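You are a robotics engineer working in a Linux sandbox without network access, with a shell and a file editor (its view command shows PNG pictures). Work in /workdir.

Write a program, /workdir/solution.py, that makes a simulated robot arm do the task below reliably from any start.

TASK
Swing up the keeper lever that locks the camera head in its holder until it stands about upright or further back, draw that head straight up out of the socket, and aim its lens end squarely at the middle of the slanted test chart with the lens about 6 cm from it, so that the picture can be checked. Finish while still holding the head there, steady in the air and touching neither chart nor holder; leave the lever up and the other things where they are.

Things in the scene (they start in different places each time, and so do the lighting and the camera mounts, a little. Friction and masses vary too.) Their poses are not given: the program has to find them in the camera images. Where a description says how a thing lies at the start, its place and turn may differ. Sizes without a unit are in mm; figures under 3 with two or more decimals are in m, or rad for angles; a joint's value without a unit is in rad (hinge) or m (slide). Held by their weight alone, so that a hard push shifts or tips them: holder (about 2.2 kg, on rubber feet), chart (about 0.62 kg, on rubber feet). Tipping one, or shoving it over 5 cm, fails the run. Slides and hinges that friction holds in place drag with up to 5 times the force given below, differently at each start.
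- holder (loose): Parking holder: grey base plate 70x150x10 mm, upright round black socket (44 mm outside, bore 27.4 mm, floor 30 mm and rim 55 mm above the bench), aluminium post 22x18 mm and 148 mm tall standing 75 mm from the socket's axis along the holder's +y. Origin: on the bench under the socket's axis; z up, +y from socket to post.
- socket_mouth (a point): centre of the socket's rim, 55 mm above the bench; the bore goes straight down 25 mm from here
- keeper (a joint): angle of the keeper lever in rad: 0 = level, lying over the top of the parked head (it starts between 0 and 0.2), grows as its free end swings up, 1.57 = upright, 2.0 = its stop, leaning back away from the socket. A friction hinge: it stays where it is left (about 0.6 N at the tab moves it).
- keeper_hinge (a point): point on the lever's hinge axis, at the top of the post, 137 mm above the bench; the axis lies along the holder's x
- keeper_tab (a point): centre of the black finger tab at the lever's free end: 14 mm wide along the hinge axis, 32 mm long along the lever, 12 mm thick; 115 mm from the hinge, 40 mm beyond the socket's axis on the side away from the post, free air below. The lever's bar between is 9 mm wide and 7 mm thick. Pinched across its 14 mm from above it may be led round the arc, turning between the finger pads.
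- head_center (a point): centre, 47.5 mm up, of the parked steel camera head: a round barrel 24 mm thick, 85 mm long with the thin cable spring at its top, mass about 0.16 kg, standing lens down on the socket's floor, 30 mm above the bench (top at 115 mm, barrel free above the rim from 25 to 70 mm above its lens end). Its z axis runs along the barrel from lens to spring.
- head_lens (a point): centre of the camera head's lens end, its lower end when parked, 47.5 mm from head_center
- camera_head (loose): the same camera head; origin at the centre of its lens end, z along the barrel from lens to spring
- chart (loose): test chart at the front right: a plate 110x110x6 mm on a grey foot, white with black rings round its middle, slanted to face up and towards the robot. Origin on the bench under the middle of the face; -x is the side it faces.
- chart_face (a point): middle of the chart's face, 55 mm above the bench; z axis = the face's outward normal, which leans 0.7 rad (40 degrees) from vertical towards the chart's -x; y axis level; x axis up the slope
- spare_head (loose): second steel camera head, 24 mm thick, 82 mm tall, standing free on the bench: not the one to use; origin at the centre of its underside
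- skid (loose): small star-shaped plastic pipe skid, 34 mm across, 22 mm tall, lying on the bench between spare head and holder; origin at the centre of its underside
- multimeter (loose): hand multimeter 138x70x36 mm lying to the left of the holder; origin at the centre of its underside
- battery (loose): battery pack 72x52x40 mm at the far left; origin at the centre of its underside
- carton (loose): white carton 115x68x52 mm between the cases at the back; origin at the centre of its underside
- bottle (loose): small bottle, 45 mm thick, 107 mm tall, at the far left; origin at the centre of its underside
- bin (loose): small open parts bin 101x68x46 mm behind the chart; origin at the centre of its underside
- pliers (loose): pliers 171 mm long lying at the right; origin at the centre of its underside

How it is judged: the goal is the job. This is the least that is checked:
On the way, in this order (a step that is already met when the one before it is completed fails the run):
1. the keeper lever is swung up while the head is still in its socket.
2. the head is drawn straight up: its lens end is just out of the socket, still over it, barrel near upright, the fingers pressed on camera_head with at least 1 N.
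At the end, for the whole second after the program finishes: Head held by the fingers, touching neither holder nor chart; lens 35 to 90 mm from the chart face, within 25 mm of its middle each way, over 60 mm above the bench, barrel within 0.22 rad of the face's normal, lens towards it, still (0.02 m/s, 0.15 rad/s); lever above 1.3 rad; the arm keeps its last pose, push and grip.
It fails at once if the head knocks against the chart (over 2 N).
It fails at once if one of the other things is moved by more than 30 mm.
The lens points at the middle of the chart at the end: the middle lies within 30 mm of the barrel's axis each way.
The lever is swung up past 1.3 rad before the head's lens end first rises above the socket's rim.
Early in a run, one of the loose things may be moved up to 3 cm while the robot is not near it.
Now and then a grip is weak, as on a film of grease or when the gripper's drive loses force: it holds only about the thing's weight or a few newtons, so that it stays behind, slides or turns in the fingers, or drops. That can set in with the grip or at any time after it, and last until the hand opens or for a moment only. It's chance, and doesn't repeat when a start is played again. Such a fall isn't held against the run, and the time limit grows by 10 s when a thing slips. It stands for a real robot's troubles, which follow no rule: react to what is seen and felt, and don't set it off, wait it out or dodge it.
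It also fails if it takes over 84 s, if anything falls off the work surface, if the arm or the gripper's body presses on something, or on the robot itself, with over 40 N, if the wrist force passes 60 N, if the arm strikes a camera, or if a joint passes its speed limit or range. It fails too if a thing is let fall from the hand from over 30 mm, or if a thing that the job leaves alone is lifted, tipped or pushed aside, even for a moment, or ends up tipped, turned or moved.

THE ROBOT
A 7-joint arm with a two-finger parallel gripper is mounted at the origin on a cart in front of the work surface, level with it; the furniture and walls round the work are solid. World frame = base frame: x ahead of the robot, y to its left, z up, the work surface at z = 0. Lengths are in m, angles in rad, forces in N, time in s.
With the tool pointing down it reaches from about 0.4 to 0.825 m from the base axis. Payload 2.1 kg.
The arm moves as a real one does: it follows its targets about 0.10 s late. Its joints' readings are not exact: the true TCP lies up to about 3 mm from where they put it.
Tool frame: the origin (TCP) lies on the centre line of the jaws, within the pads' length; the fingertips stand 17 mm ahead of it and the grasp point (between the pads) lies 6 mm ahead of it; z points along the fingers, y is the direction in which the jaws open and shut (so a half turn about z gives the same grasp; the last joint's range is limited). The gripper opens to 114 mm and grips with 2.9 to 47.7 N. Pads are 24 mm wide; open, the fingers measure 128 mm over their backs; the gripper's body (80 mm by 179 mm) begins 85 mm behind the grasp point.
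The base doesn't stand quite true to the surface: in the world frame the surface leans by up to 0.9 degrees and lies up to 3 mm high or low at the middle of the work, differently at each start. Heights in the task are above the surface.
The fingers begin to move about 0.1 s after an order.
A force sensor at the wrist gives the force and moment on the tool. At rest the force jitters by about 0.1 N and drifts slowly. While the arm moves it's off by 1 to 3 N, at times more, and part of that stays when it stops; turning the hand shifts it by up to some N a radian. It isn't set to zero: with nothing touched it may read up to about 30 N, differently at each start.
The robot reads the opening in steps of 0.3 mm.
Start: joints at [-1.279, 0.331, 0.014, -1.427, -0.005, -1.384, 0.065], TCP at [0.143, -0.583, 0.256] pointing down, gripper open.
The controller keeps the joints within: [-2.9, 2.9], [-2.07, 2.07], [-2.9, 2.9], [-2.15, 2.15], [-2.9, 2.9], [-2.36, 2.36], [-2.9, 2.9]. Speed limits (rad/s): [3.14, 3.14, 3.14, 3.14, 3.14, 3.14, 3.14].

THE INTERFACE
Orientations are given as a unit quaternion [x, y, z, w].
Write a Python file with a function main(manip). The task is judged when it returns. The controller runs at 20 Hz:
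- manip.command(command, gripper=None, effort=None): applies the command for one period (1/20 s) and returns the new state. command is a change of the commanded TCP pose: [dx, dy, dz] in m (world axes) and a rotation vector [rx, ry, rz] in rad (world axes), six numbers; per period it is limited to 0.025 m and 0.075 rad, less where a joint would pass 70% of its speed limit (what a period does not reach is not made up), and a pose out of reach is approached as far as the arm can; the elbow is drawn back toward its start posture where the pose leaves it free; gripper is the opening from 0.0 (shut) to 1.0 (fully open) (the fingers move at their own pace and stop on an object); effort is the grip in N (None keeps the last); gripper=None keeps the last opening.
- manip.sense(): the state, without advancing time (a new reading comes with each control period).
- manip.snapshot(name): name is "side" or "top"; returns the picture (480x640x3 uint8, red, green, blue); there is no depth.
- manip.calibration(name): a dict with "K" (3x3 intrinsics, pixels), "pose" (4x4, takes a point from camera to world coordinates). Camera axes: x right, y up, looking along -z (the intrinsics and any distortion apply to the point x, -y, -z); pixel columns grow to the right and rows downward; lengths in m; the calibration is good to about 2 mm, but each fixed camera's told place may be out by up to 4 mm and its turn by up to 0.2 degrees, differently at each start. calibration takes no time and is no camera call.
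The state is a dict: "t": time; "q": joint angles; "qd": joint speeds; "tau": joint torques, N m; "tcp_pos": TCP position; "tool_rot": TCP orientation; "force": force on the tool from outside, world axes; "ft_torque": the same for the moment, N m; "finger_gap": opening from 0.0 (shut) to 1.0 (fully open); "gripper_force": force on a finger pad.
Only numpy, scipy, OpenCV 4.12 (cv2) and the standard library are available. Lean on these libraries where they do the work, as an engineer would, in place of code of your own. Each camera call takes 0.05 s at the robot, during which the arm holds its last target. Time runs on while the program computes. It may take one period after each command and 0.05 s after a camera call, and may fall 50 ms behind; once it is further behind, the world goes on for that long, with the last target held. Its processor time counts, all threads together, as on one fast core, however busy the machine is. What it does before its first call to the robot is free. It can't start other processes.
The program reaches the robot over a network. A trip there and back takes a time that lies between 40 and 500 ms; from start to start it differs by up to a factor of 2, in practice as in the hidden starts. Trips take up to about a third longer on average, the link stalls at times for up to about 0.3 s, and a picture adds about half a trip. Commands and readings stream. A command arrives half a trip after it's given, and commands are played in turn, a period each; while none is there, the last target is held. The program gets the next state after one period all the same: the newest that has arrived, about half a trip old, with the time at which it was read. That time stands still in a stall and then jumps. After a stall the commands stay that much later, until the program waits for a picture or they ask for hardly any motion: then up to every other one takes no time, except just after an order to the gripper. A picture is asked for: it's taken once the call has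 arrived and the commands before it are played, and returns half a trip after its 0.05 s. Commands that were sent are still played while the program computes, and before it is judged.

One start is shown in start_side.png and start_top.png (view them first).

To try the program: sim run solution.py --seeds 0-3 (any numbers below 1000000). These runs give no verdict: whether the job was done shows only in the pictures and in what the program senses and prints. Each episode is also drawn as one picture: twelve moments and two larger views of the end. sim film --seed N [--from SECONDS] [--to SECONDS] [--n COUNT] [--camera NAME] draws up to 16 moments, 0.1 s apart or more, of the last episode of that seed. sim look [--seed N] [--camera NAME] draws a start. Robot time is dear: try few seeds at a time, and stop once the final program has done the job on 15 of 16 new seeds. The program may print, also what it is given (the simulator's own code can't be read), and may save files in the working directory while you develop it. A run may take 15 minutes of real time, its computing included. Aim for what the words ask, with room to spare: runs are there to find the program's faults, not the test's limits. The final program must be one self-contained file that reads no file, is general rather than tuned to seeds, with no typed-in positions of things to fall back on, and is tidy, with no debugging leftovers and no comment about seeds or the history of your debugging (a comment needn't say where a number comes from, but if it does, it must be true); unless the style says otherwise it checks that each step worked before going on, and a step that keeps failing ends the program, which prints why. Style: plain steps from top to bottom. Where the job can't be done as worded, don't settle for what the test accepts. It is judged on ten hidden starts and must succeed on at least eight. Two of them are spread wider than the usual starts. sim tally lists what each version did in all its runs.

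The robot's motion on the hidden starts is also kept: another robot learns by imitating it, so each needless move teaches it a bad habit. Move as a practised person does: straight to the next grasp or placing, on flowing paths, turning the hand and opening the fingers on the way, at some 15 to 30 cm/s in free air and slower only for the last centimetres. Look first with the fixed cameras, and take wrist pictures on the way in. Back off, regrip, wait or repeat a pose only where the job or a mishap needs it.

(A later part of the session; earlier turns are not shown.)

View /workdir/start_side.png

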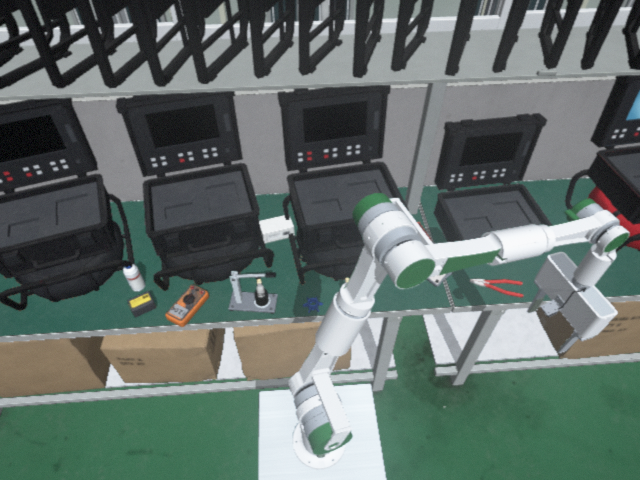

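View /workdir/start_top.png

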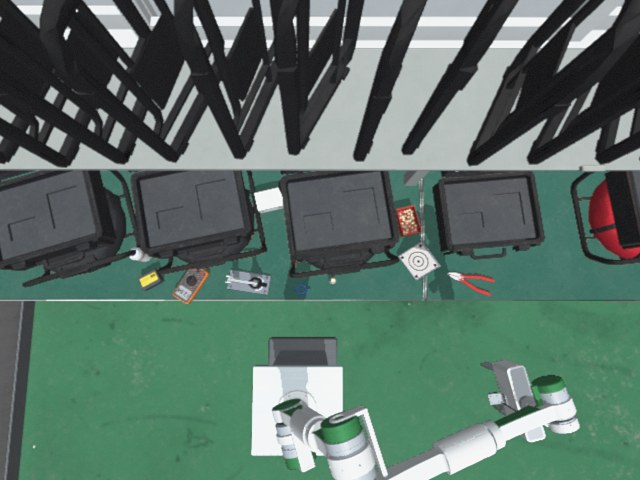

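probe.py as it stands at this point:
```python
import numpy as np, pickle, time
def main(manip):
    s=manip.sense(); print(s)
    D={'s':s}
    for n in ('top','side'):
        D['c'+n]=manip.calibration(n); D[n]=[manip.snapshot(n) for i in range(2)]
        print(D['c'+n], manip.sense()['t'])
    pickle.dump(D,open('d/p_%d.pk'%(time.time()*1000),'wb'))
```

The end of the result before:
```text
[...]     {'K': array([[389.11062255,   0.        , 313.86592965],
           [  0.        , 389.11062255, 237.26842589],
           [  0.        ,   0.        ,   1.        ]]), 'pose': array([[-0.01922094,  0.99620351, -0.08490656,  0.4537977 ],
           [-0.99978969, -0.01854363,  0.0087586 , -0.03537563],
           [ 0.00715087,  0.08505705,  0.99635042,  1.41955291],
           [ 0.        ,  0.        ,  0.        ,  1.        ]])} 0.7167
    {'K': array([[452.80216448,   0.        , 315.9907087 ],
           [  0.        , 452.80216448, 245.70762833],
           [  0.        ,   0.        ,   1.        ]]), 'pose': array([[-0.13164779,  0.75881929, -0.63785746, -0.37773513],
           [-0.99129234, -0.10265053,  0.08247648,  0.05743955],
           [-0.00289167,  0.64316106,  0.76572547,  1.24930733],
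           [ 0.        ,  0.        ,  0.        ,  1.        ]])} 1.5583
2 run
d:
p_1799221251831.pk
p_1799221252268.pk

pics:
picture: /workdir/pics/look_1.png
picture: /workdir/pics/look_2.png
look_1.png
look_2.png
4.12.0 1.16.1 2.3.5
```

```bash
cd /workdir; cat > v.py <<'E'
import pickle,glob,cv2,numpy as np
rows=[]
for f in sorted(glob.glob('d/p_*.pk')):
    D=pickle.load(open(f,'rb'))
    a=D['top'][0][215:325,190:470]; b=D['side'][0][230:340,180:460]
    print(np.std(D['top'][0].astype(float)-D['top'][1])/1.41)
    rows+= [cv2.resize(x,None,fx=5,fy=5,interpolation=cv2.INTER_CUBIC) for x in (a,b)]
cv2.imwrite('a.png',np.vstack(rows[:2])[...,::-1]);cv2.imwrite('b.png',np.vstack(rows[2:4])[...,::-1])
E
python3 v.py
```

View /workdir/a.png

View /workdir/b.png

View /workdir/pics/look_1.png

View /workdir/pics/look_2.png

```text
1.1921044996745926
1.2513087244590655
```

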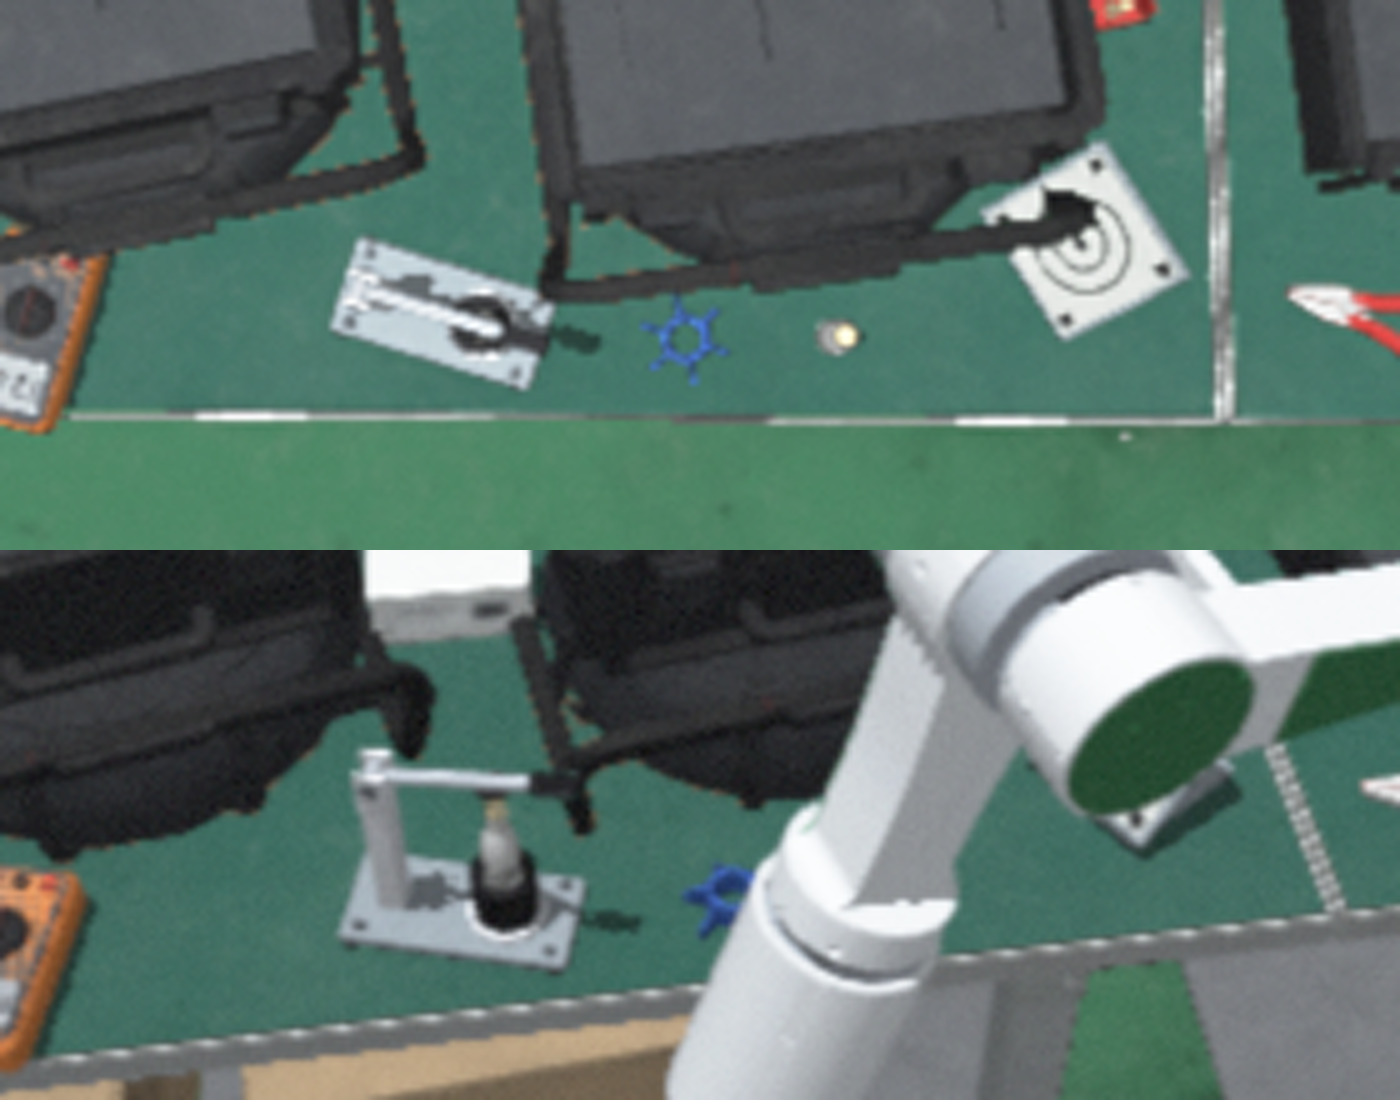

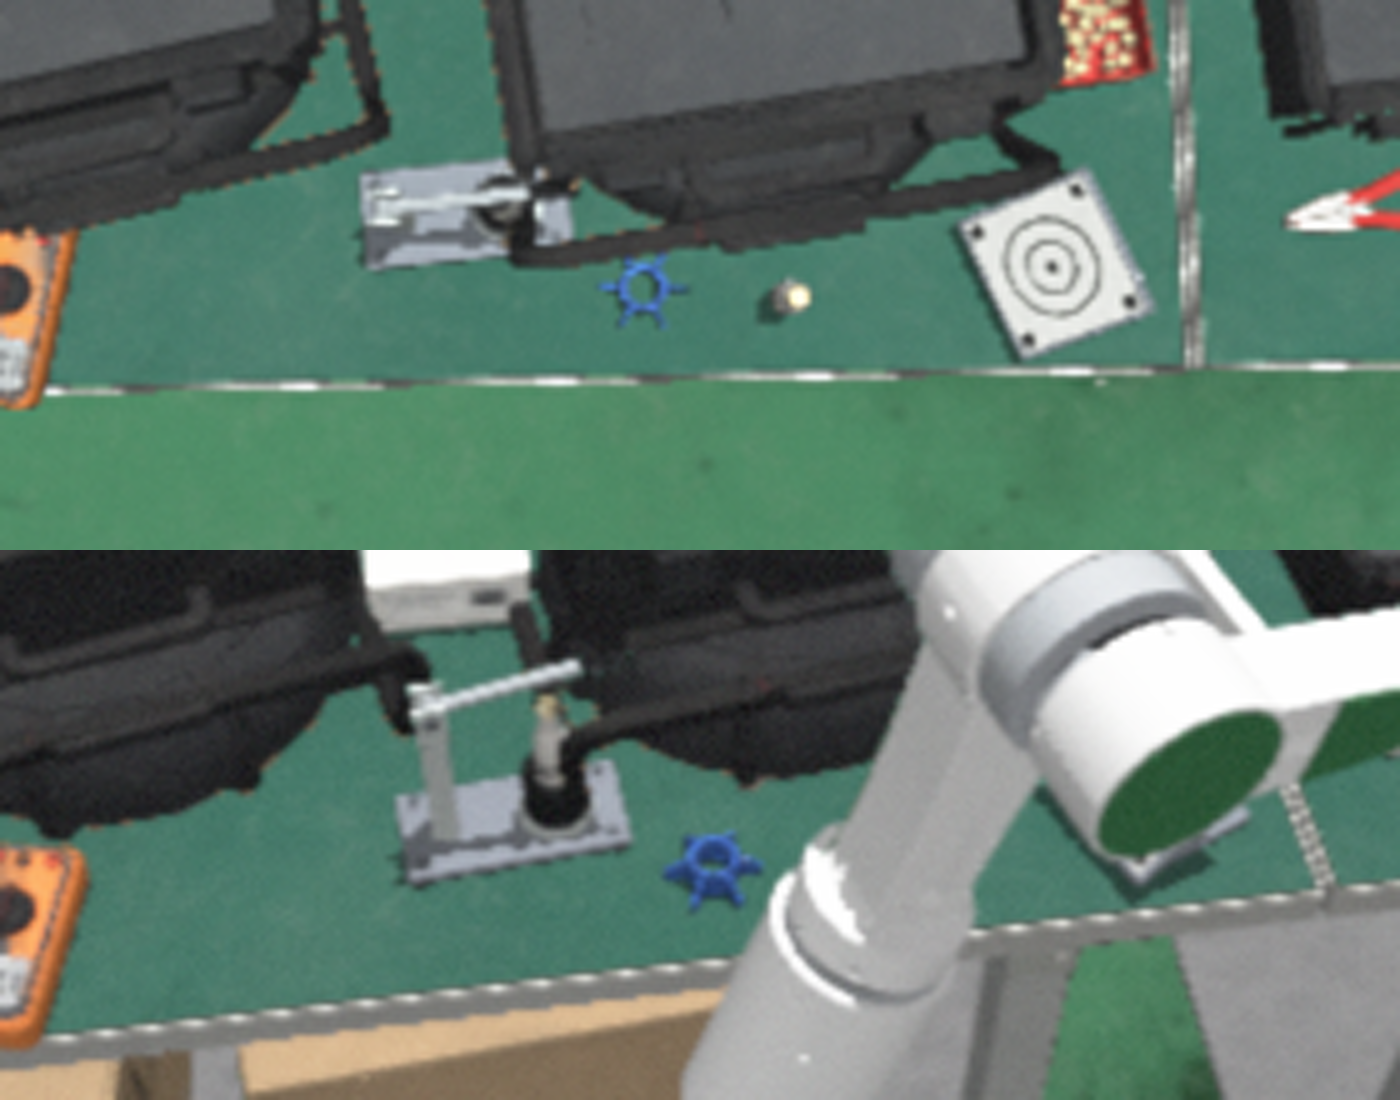

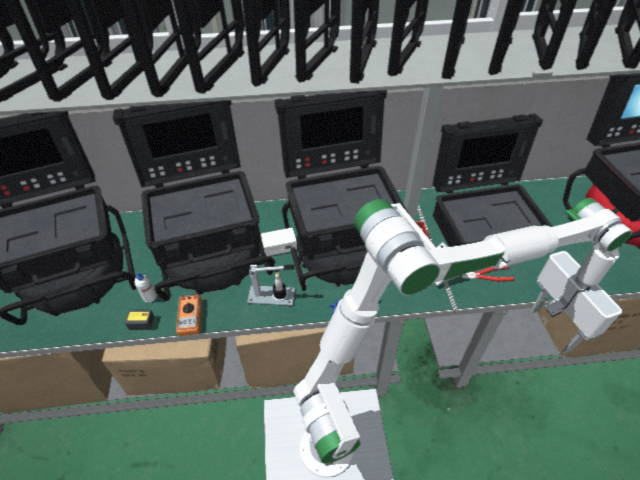

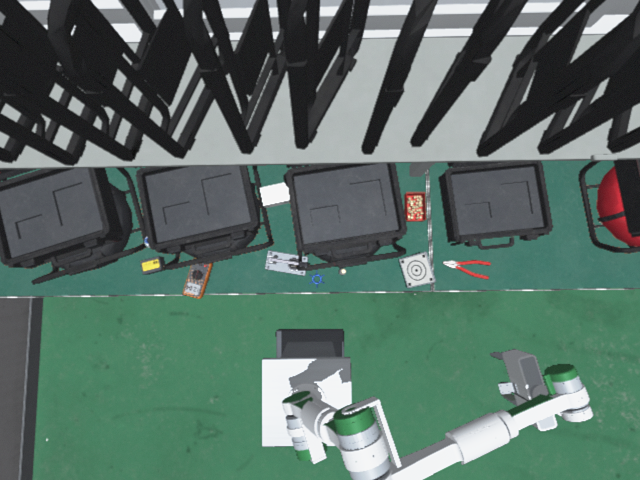

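```bash
cd /workdir; cat > probe.py <<'E'
import numpy as np, pickle, time
def main(manip):
    D={'s':manip.sense()}
    for n in ('top','side'):
        D['c'+n]=manip.calibration(n); D[n]=[manip.snapshot(n)]
    pickle.dump(D,open('d/p_%d.pk'%(time.time()*1000),'wb'))
E
sim run probe.py --seeds 2-19 | grep seed
cat > probe2.py <<'E'
import numpy as np, pickle, time
from scipy.spatial.transform import Rotation as R
def main(manip):
    s=manip.sense(); p=s['tcp_pos'].copy(); r=R.from_quat(s['tool_rot']); L=[]; I=[]
    def go(P,Rr,T):
        nonlocal p,r
        n=int(T*20); p0=p.copy(); r0=r; rv=(Rr*r0.inv()).as_rotvec()
        for i in range(1,n+1):
            u=i/n; u=u*u*(3-2*u); pn=p0+(np.array(P)-p0)*u; rn=R.from_rotvec(rv*u)*r0
            s=manip.command(np.r_[pn-p,(rn*r.inv()).as_rotvec()],gripper=0.4); p,r=pn,rn; L.append((p,r.as_quat(),s))
        for i in range(12): s=manip.command(np.zeros(6)); L.append((p,r.as_quat(),s))
        print(np.round(s['t'],2),np.round((s['tcp_pos']-p)*1e3,1),np.round((R.from_quat(s['tool_rot'])*r.inv()).as_rotvec(),3),np.round(s['q'],2),np.round(s['force'],1),np.round(s['ft_torque'],2))
        I.append([manip.snapshot(n) for n in('top','side')])
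    D=R.from_matrix(np.array([[0,-1,0],[-1,0,0],[0,0,-1.]]).T)
    go([.44,-.10,.25],D,3)
    go([.44,.02,.25],D,1)
    go([.44,.10,.30],D,1)
    go([.43,-.33,.22],R.from_euler('z',-.5)*R.from_euler('y',-.7)*D,3)
    pickle.dump((L,I),open('d/m_%d.pk'%(time.time()*1000),'wb'))
E
sim run probe2.py --seeds 0-0; ls pics
```

```text
seed 2: ran (2.02 s)
seed 3: ran (2.23 s)
seed 4: ran (1.88 s)
seed 5: ran (2.13 s)
seed 6: ran (2.02 s)
seed 7: ran (1.85 s)
seed 8: ran (1.88 s)
seed 9: ran (2.19 s)
seed 10: ran (2.17 s)
seed 11: ran (2.18 s)
seed 12: ran (1.86 s)
seed 13: ran (2.02 s)
seed 14: ran (1.94 s)
seed 15: ran (2.06 s)
seed 16: ran (1.95 s)
seed 17: ran (2.22 s)
seed 18: ran (1.95 s)
seed 19: ran (1.84 s)
seed 0: ran (14.41 s)
  peaks (forces smoothed over 0.04 s; joint_speed as a share of its limit): {'wrist_N': 1.3, 'joint_speed': 0.23}
  printed:
    3.51 [-3.7 -2.5  4.5] [-0.009  0.005 -0.003] [-0.37 -0.01  0.23 -1.83 -0.01 -1.33  1.44] [  5.8   7.3 -13.7] [ 0.3  -0.08  0.08]
    5.78 [-5.1 -2.6  3.8] [-0.009  0.007 -0.003] [-0.06 -0.03  0.19 -1.85 -0.   -1.33  1.7 ] [  6.1   7.  -13.5] [ 0.31 -0.09  0.08]
    8.06 [-3.6 -2.4  4.7] [-0.009  0.005 -0.003] [ 0.16 -0.02  0.15 -1.73 -0.   -1.44  1.88] [  6.3   7.5 -13.7] [ 0.3  -0.09  0.09]
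    12.33 [-4.  -2.3  4.3] [-0.002  0.008 -0.007] [-0.01 -0.08 -0.57 -2.12  0.02 -0.4   1.46] [  9.    5.3 -10.8] [0.46 0.4  0.28]
seed 0 drawn, picture: /workdir/pics/film_21_0.png
1 run
film_21_0.png
look_1.png
look_2.png
```

```bash
cd /workdir; cat > v.py <<'E'
import pickle,glob,cv2,numpy as np
A=[];B=[]
for i,f in enumerate(sorted(glob.glob('d/p_*.pk'))):
    D=pickle.load(open(f,'rb'))
    a=D['top'][0][225:315,215:465]; b=D['side'][0][240:330,200:325]
    x=cv2.resize(np.hstack([a,b]),None,fx=2.6,fy=2.6,interpolation=cv2.INTER_CUBIC); cv2.putText(x,str(i),(5,20),0,.7,(255,255,0),2);A.append(x)
cv2.imwrite('a.png',np.hstack([np.vstack(A[:5]),np.vstack(A[5:10])])[...,::-1])
cv2.imwrite('b.png',np.hstack([np.vstack(A[10:15]),np.vstack(A[15:20])])[...,::-1])
L,I=pickle.load(open(glob.glob('d/m_*')[0],'rb'))
cv2.imwrite('c.png',np.vstack([np.hstack([cv2.resize(x[130:370,150:500],None,fx=2,fy=2) for x in i]) for i in I])[...,::-1])
for p,q,s in L[:110:3]: print(round(s['t'],2),np.round(p*1e3),np.round(s['tcp_pos']*1e3,1),np.round(s['force'],1),round(s['finger_gap'],3))
E
python3 v.py
```

View /workdir/a.png

View /workdir/b.png

View /workdir/c.png

View /workdir/pics/film_21_0.png

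```text
0.0 [ 147. -580.  251.] [ 146.6 -580.4  250.9] [  4.2   7.9 -13.2] 1.0
0.11 [ 150. -574.  251.] [ 146.7 -580.3  250.9] [  4.1   7.9 -13.2] 1.0
0.26 [ 158. -562.  251.] [ 146.6 -580.3  251.1] [  4.2   7.5 -13.6] 0.967
0.41 [ 168. -545.  251.] [ 147.  -575.   252.9] [  2.9   7.3 -12.9] 0.804
0.56 [ 182. -522.  251.] [ 155.5 -562.3  254.5] [  3.4   8.7 -14.4] 0.625
0.71 [ 198. -496.  251.] [ 166.8 -544.   255.3] [  2.6   7.1 -12.9] 0.448
0.86 [ 216. -466.  251.] [ 179.8 -521.3  255.6] [  4.9   5.8 -13.6] 0.403
1.01 [ 236. -434.  251.] [ 196.  -494.5  255.7] [  5.3   8.2 -14.1] 0.401
1.16 [ 257. -400.  251.] [ 214.5 -464.5  255.7] [  5.2   8.  -13.5] 0.401
1.31 [ 279. -364.  251.] [ 234.5 -431.8  255.8] [  2.2   8.4 -14.4] 0.401
1.46 [ 301. -328.  250.] [ 255.6 -397.4  255.8] [  4.9   7.2 -14.5] 0.401
1.61 [ 322. -292.  250.] [ 277.4 -361.9  255.8] [  5.    9.7 -12.2] 0.401
1.76 [ 344. -258.  250.] [ 300.2 -325.3  255.8] [  4.7   8.6 -14.9] 0.401
1.91 [ 364. -225.  250.] [ 321.9 -289.7  255.7] [  6.1   6.9 -13.2] 0.401
2.06 [ 383. -194.  250.] [ 343.  -255.2  255.7] [  5.7   7.6 -13.3] 0.401
2.21 [ 400. -166.  250.] [ 363.1 -222.5  255.6] [  3.2   7.2 -13.3] 0.401
2.36 [ 414. -143.  250.] [ 381.4 -192.1  255.6] [  5.    7.9 -14. ] 0.401
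2.51 [ 426. -123.  250.] [ 395.9 -164.1  254.7] [  4.5   6.4 -14.9] 0.401
2.66 [ 434. -109.  250.] [ 409.7 -140.7  254.4] [  6.1   7.5 -13.7] 0.401
2.81 [ 439. -102.  250.] [ 420.9 -122.2  254.4] [  6.3   7.3 -14. ] 0.401
2.96 [ 440. -100.  250.] [ 429.5 -108.9  254.6] [  5.7   7.5 -12.9] 0.401
3.11 [ 440. -100.  250.] [ 435.  -102.   254.7] [  6.8   8.2 -13.7] 0.401
3.26 [ 440. -100.  250.] [ 436.1 -101.9  254.6] [  6.2   7.3 -13.4] 0.401
3.41 [ 440. -100.  250.] [ 436.2 -102.4  254.5] [  5.6   7.  -13.5] 0.401
4.23 [440. -99. 250.] [ 436.5 -102.4  254.6] [  5.8   7.2 -13.6] 0.401
4.38 [440. -88. 250.] [ 436.5 -102.4  254.6] [  5.8   7.2 -13.6] 0.401
4.53 [440. -66. 250.] [ 436.2 -101.4  254.6] [  6.2   7.6 -13.8] 0.401
4.68 [440. -40. 250.] [437.4 -91.  255.1] [  6.1   5.  -13. ] 0.401
4.83 [440. -14. 250.] [437.6 -67.7 255.2] [  6.3   6.9 -14.3] 0.401
4.98 [440.   8. 250.] [437.8 -40.8 255.3] [  7.6   6.8 -12.6] 0.401
5.13 [440.  19. 250.] [438.  -12.8 255.4] [  3.9   6.5 -15.7] 0.401
5.28 [440.  20. 250.] [438.1   9.2 255.3] [  6.7   6.8 -14.1] 0.401
5.43 [440.  20. 250.] [437.3  19.4 255.1] [  6.    7.5 -13.7] 0.401
5.58 [440.  20. 250.] [436.1  18.5 255.2] [  5.8   7.2 -13.3] 0.401
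5.73 [440.  20. 250.] [435.1  17.6 254.1] [  6.7   6.9 -12.9] 0.401
6.56 [440.  22. 251.] [436.4  17.6 254.6] [  6.1   7.3 -13.9] 0.401
6.71 [440.  32. 258.] [436.4  17.7 254.6] [  6.3   7.4 -13.7] 0.401
```

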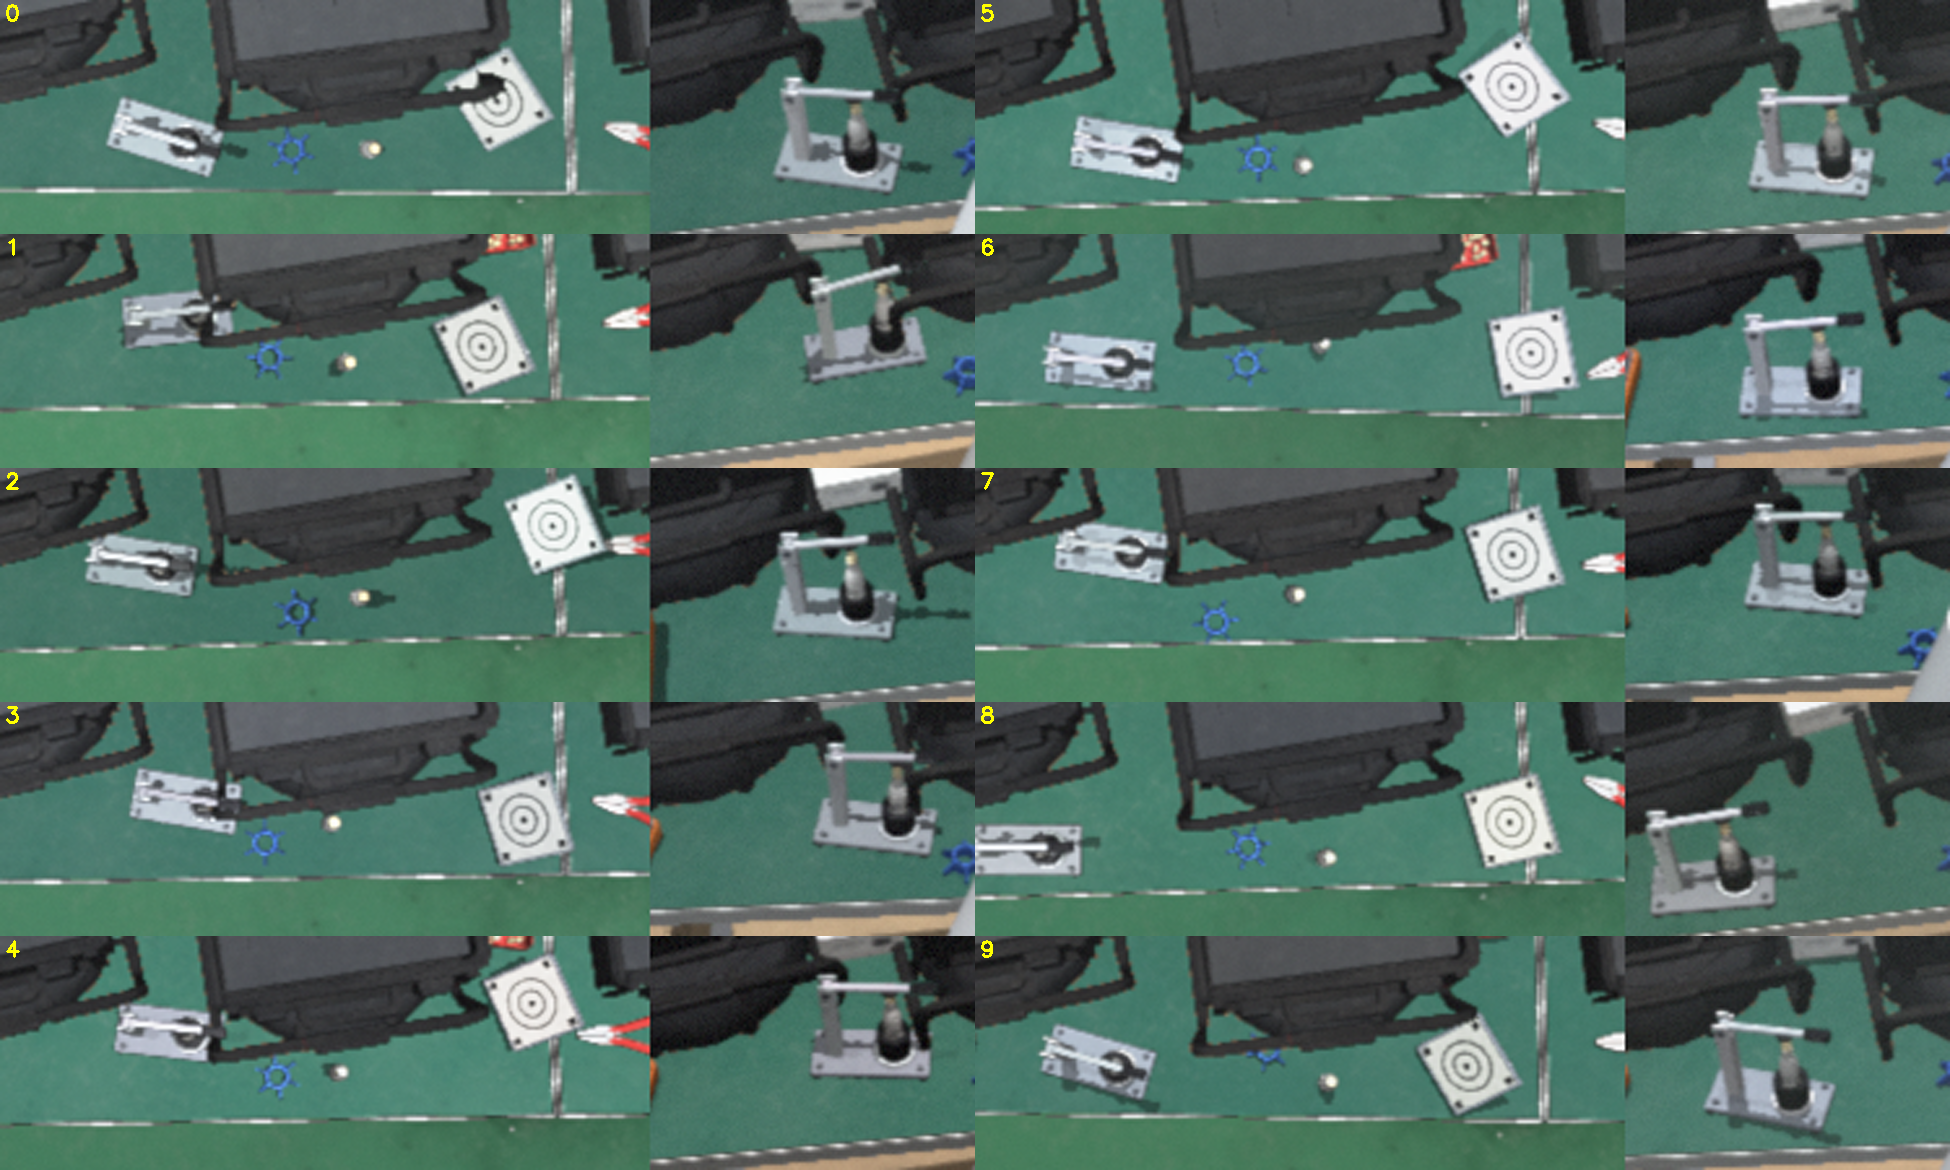

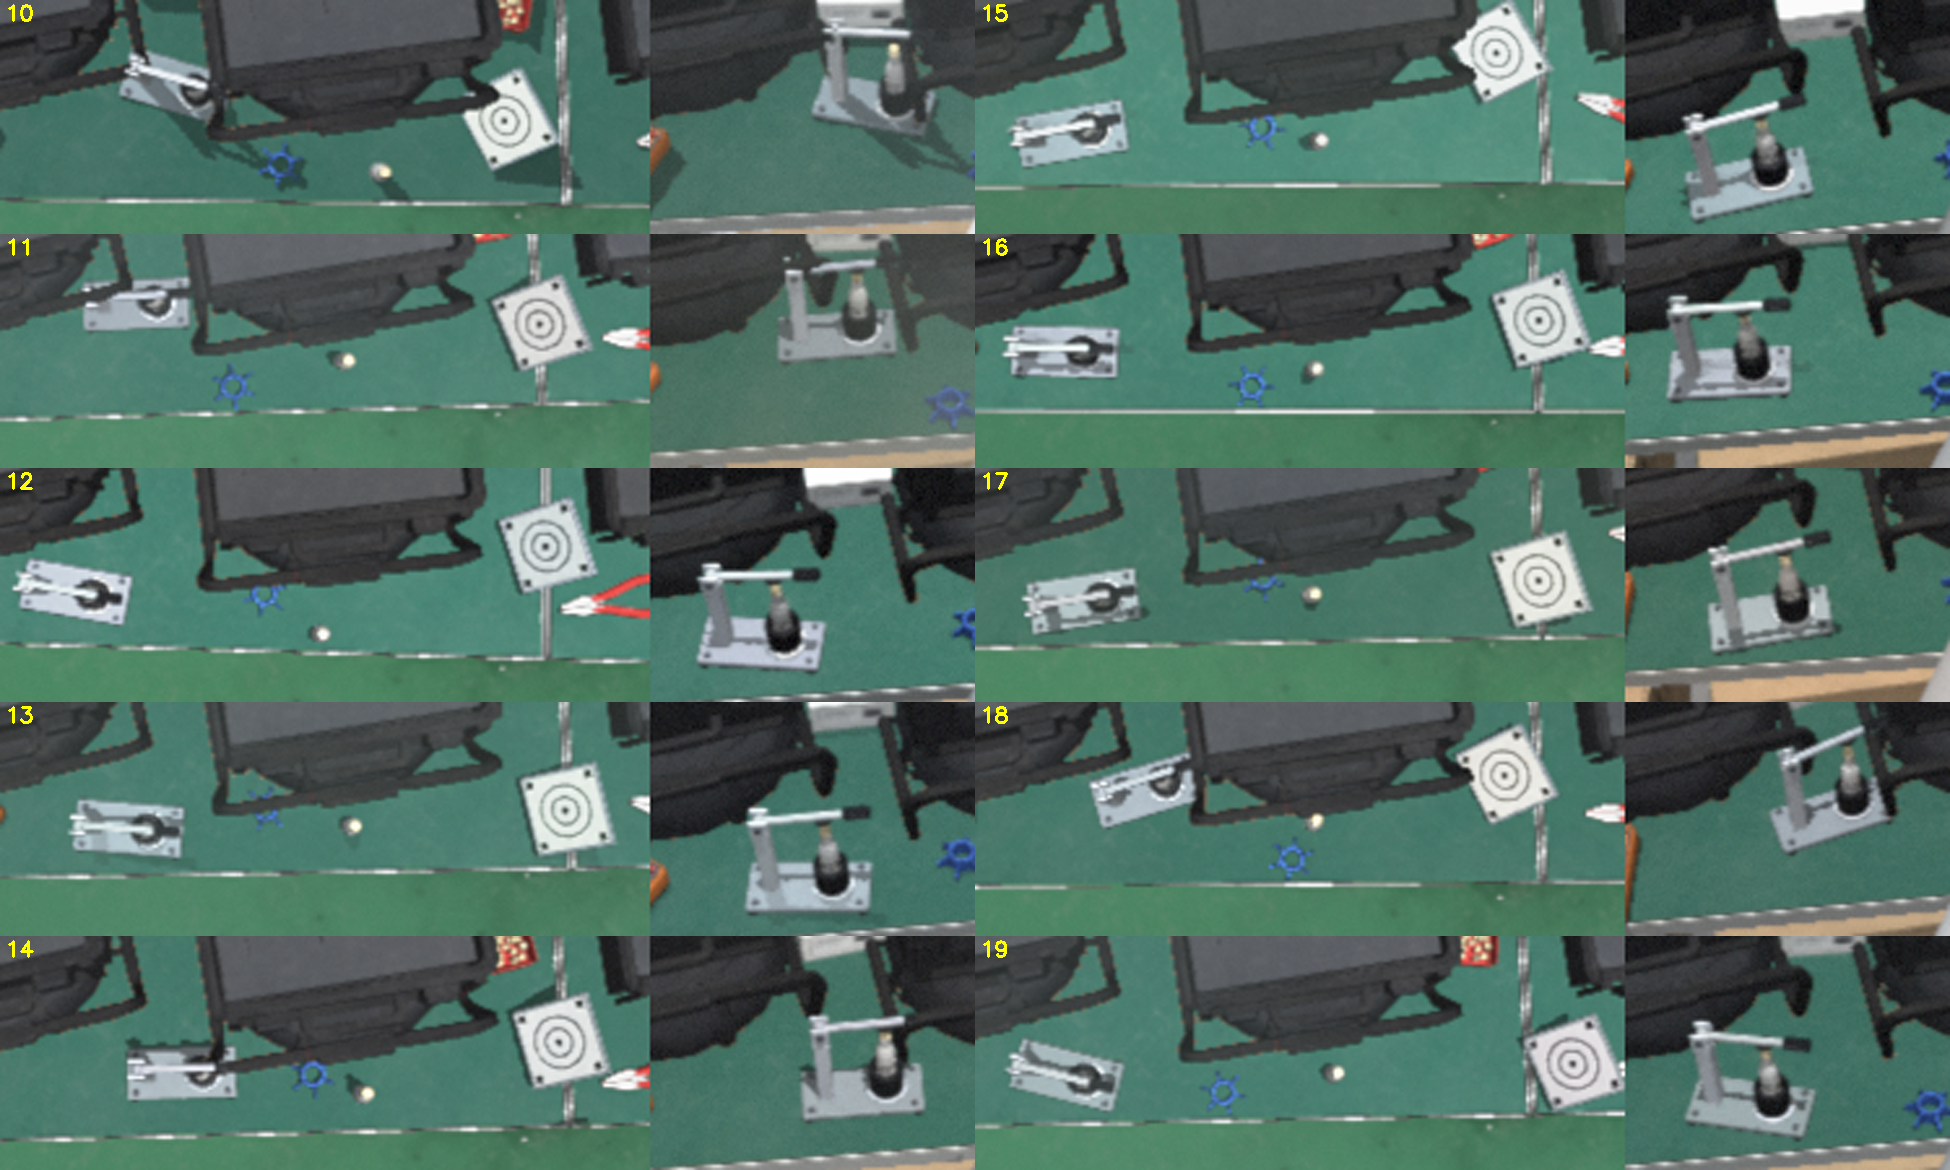

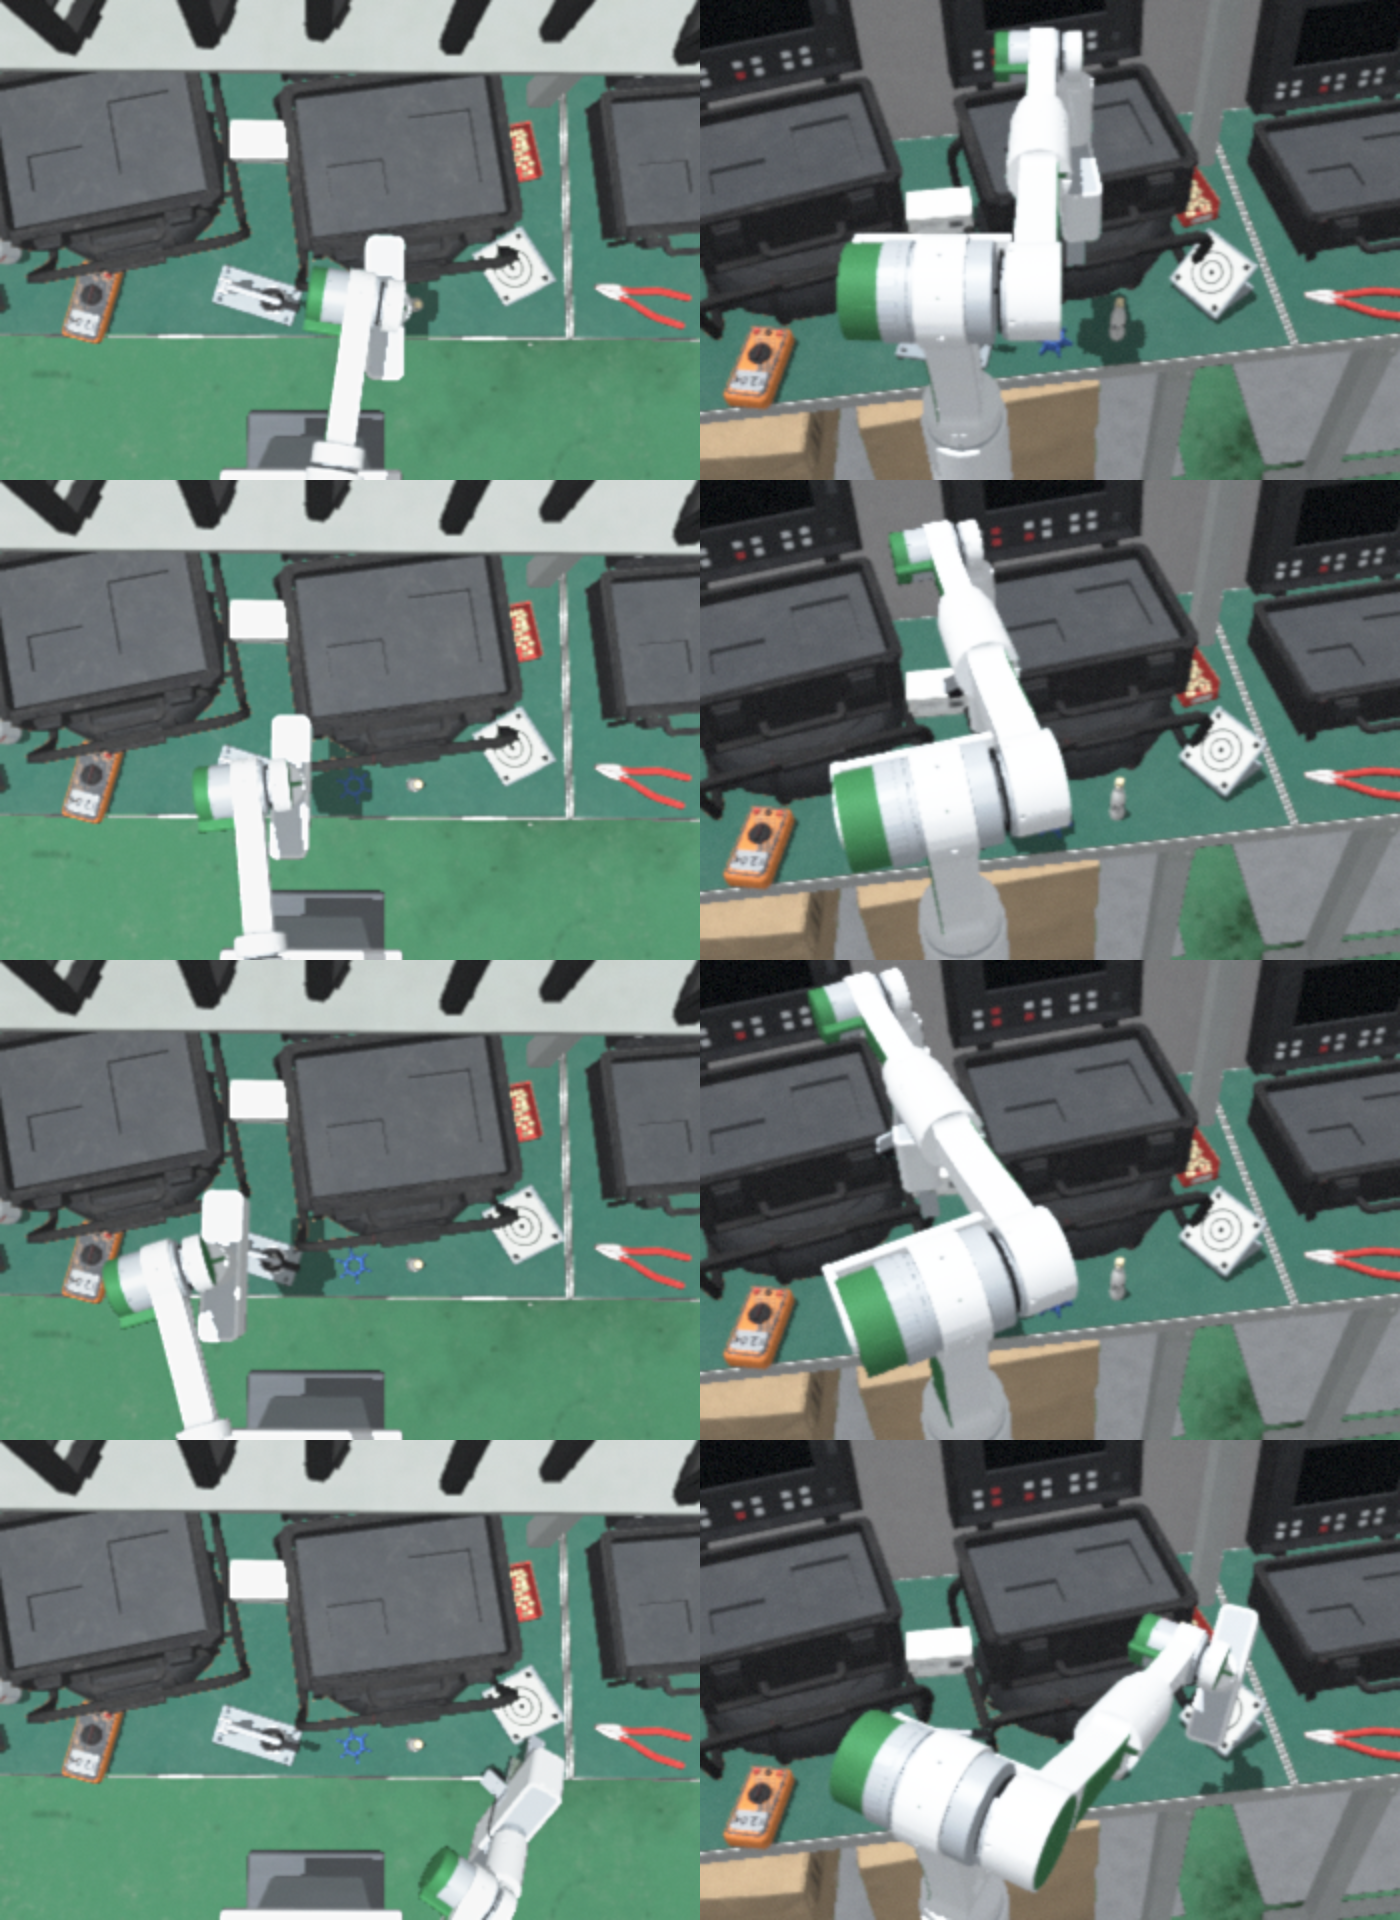

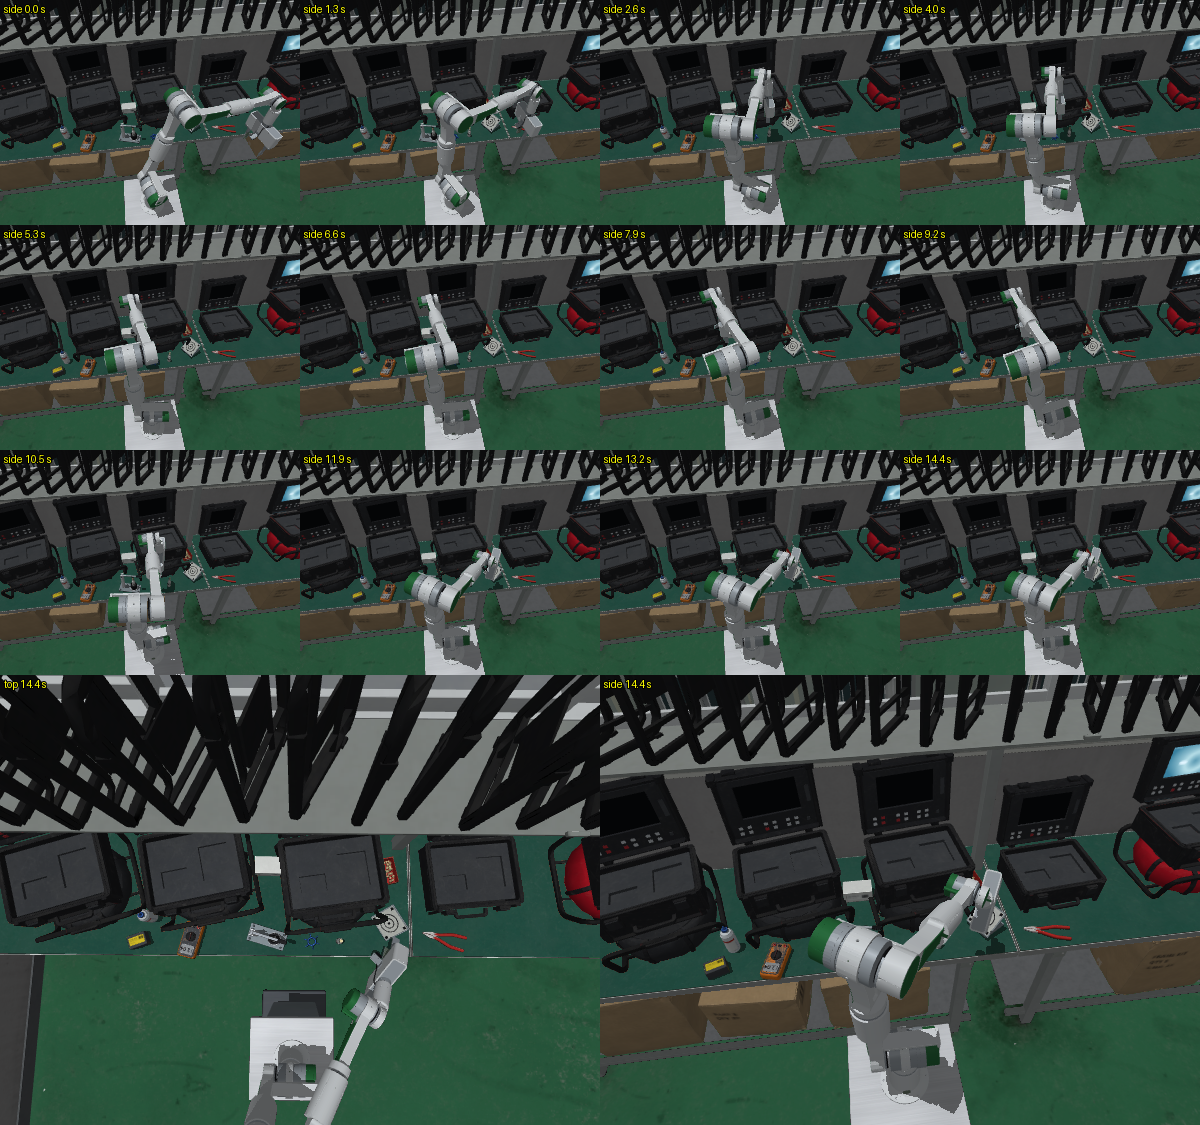

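```bash
cd /workdir; cat > kin.py <<'E'
import pickle,glob,numpy as np
from scipy.spatial.transform import Rotation as R
from scipy.optimize import least_squares
def fk(q,x,sg):
    T=np.eye(4)
    ax='zyzyzyz'
    off=[(0,0,x[0]),(0,0,0),(0,x[1],x[2]),(x[3],0,0),(x[4],x[5],x[6]),(0,0,0),(x[7],x[8],x[9])]
    # rotate then offset
    P=[]
    for i in range(7):
        A=np.eye(4);A[:3,:3]=R.from_euler(ax[i],sg[i]*q[i]).as_matrix();A[:3,3]=A[:3,:3]@off[i];T=T@A;P.append(T[:3,3].copy())
    T[:3,:3]=T[:3,:3]@R.from_euler('z',x[10]).as_matrix()
    return T,P
if __name__=='__main__':
    L,I=pickle.load(open(sorted(glob.glob('d/m_*'))[0],'rb'));S=[l[2] for l in L[::8]]
    import itertools
    out=[]
    for sg in itertools.product([1],[1],[1,-1],[-1],[1,-1],[-1],[1,-1]):
        def res(x):
            r=[]
            for s in S:
                T,_=fk(s['q'],x,sg); r+=list(T[:3,3]-s['tcp_pos'])+list(.3*(R.from_matrix(T[:3,:3])*R.from_quat(s['tool_rot']).inv()).as_rotvec())
            return np.r_[r,1e-4*x]
        o=least_squares(res,[.3,0,.4,0,0,0,.4,0,0,.3,1.]);out.append((o.cost,sg,o.x));print(o.cost,sg,o.x.round(4))
    pickle.dump(min(out,key=lambda t:t[0]),open('d/kin.pk','wb'))
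E
python3 kin.py
cat > v.py <<'E'
import pickle,glob,cv2,numpy as np
D=pickle.load(open(sorted(glob.glob('d/p_*.pk'))[0],'rb'))
g=lambda x:(255*(x/255.)**.6).astype(np.uint8)
a=g(D['top'][0][150:310,120:440]); b=g(D['side'][0][150:330,120:440])
cv2.imwrite('a.png',cv2.resize(np.vstack([a,b]),None,fx=4,fy=4,interpolation=cv2.INTER_CUBIC)[...,::-1])
E
python3 v.py
```

View /workdir/a.png

```text
0.00028124254863510606 (1, 1, 1, -1, 1, -1, 1) [ 1.2610e-01 -1.6000e-03  4.7240e-01 -4.0800e-02  2.2100e-02 -4.0600e-02
  4.5150e-01  2.5000e-03  7.1000e-03  2.5030e-01  3.1416e+00]
1.6489247979903268 (1, 1, 1, -1, 1, -1, -1) [ 0.1268  0.0011  0.4766 -0.0621  0.046  -0.0345  0.4535  0.005  -0.0057
  0.2521 -0.4435]
0.018159050016300016 (1, 1, 1, -1, -1, -1, 1) [ 1.4640e-01 -1.1050e-01  4.6750e-01  3.6260e-01 -3.6880e-01  6.8200e-02
  4.5390e-01  1.5000e-03  7.3000e-03  2.5320e-01  3.1076e+00]
1.6077917957947405 (1, 1, 1, -1, -1, -1, -1) [ 0.1609 -0.1152  0.463   0.4007 -0.4001  0.0786  0.4588  0.0026 -0.0032
  0.2553 -0.4781]
0.4816744820024858 (1, 1, -1, -1, 1, -1, 1) [ 2.5178  0.0366 -0.1654  0.2825  1.3371  0.1258  0.8743 -0.1072 -0.1077
  0.3165  3.0468]
2.155161829485301 (1, 1, -1, -1, 1, -1, -1) [ 2.619  -0.0664 -0.2279  0.4545  1.2152 -0.0199  0.8372 -0.1604  0.0564
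  0.3182 -0.5394]
0.46137182320365994 (1, 1, -1, -1, -1, -1, 1) [ 2.5222 -0.1349 -0.1477  3.5705 -1.9409  0.2951  0.8731 -0.1058 -0.1045
  0.3305  3.0138]
2.0754868255615966 (1, 1, -1, -1, -1, -1, -1) [ 2.6375 -0.0416 -0.2128  3.4783 -1.7909 -0.044   0.8393 -0.1593  0.0553
  0.3353 -0.5736]
```

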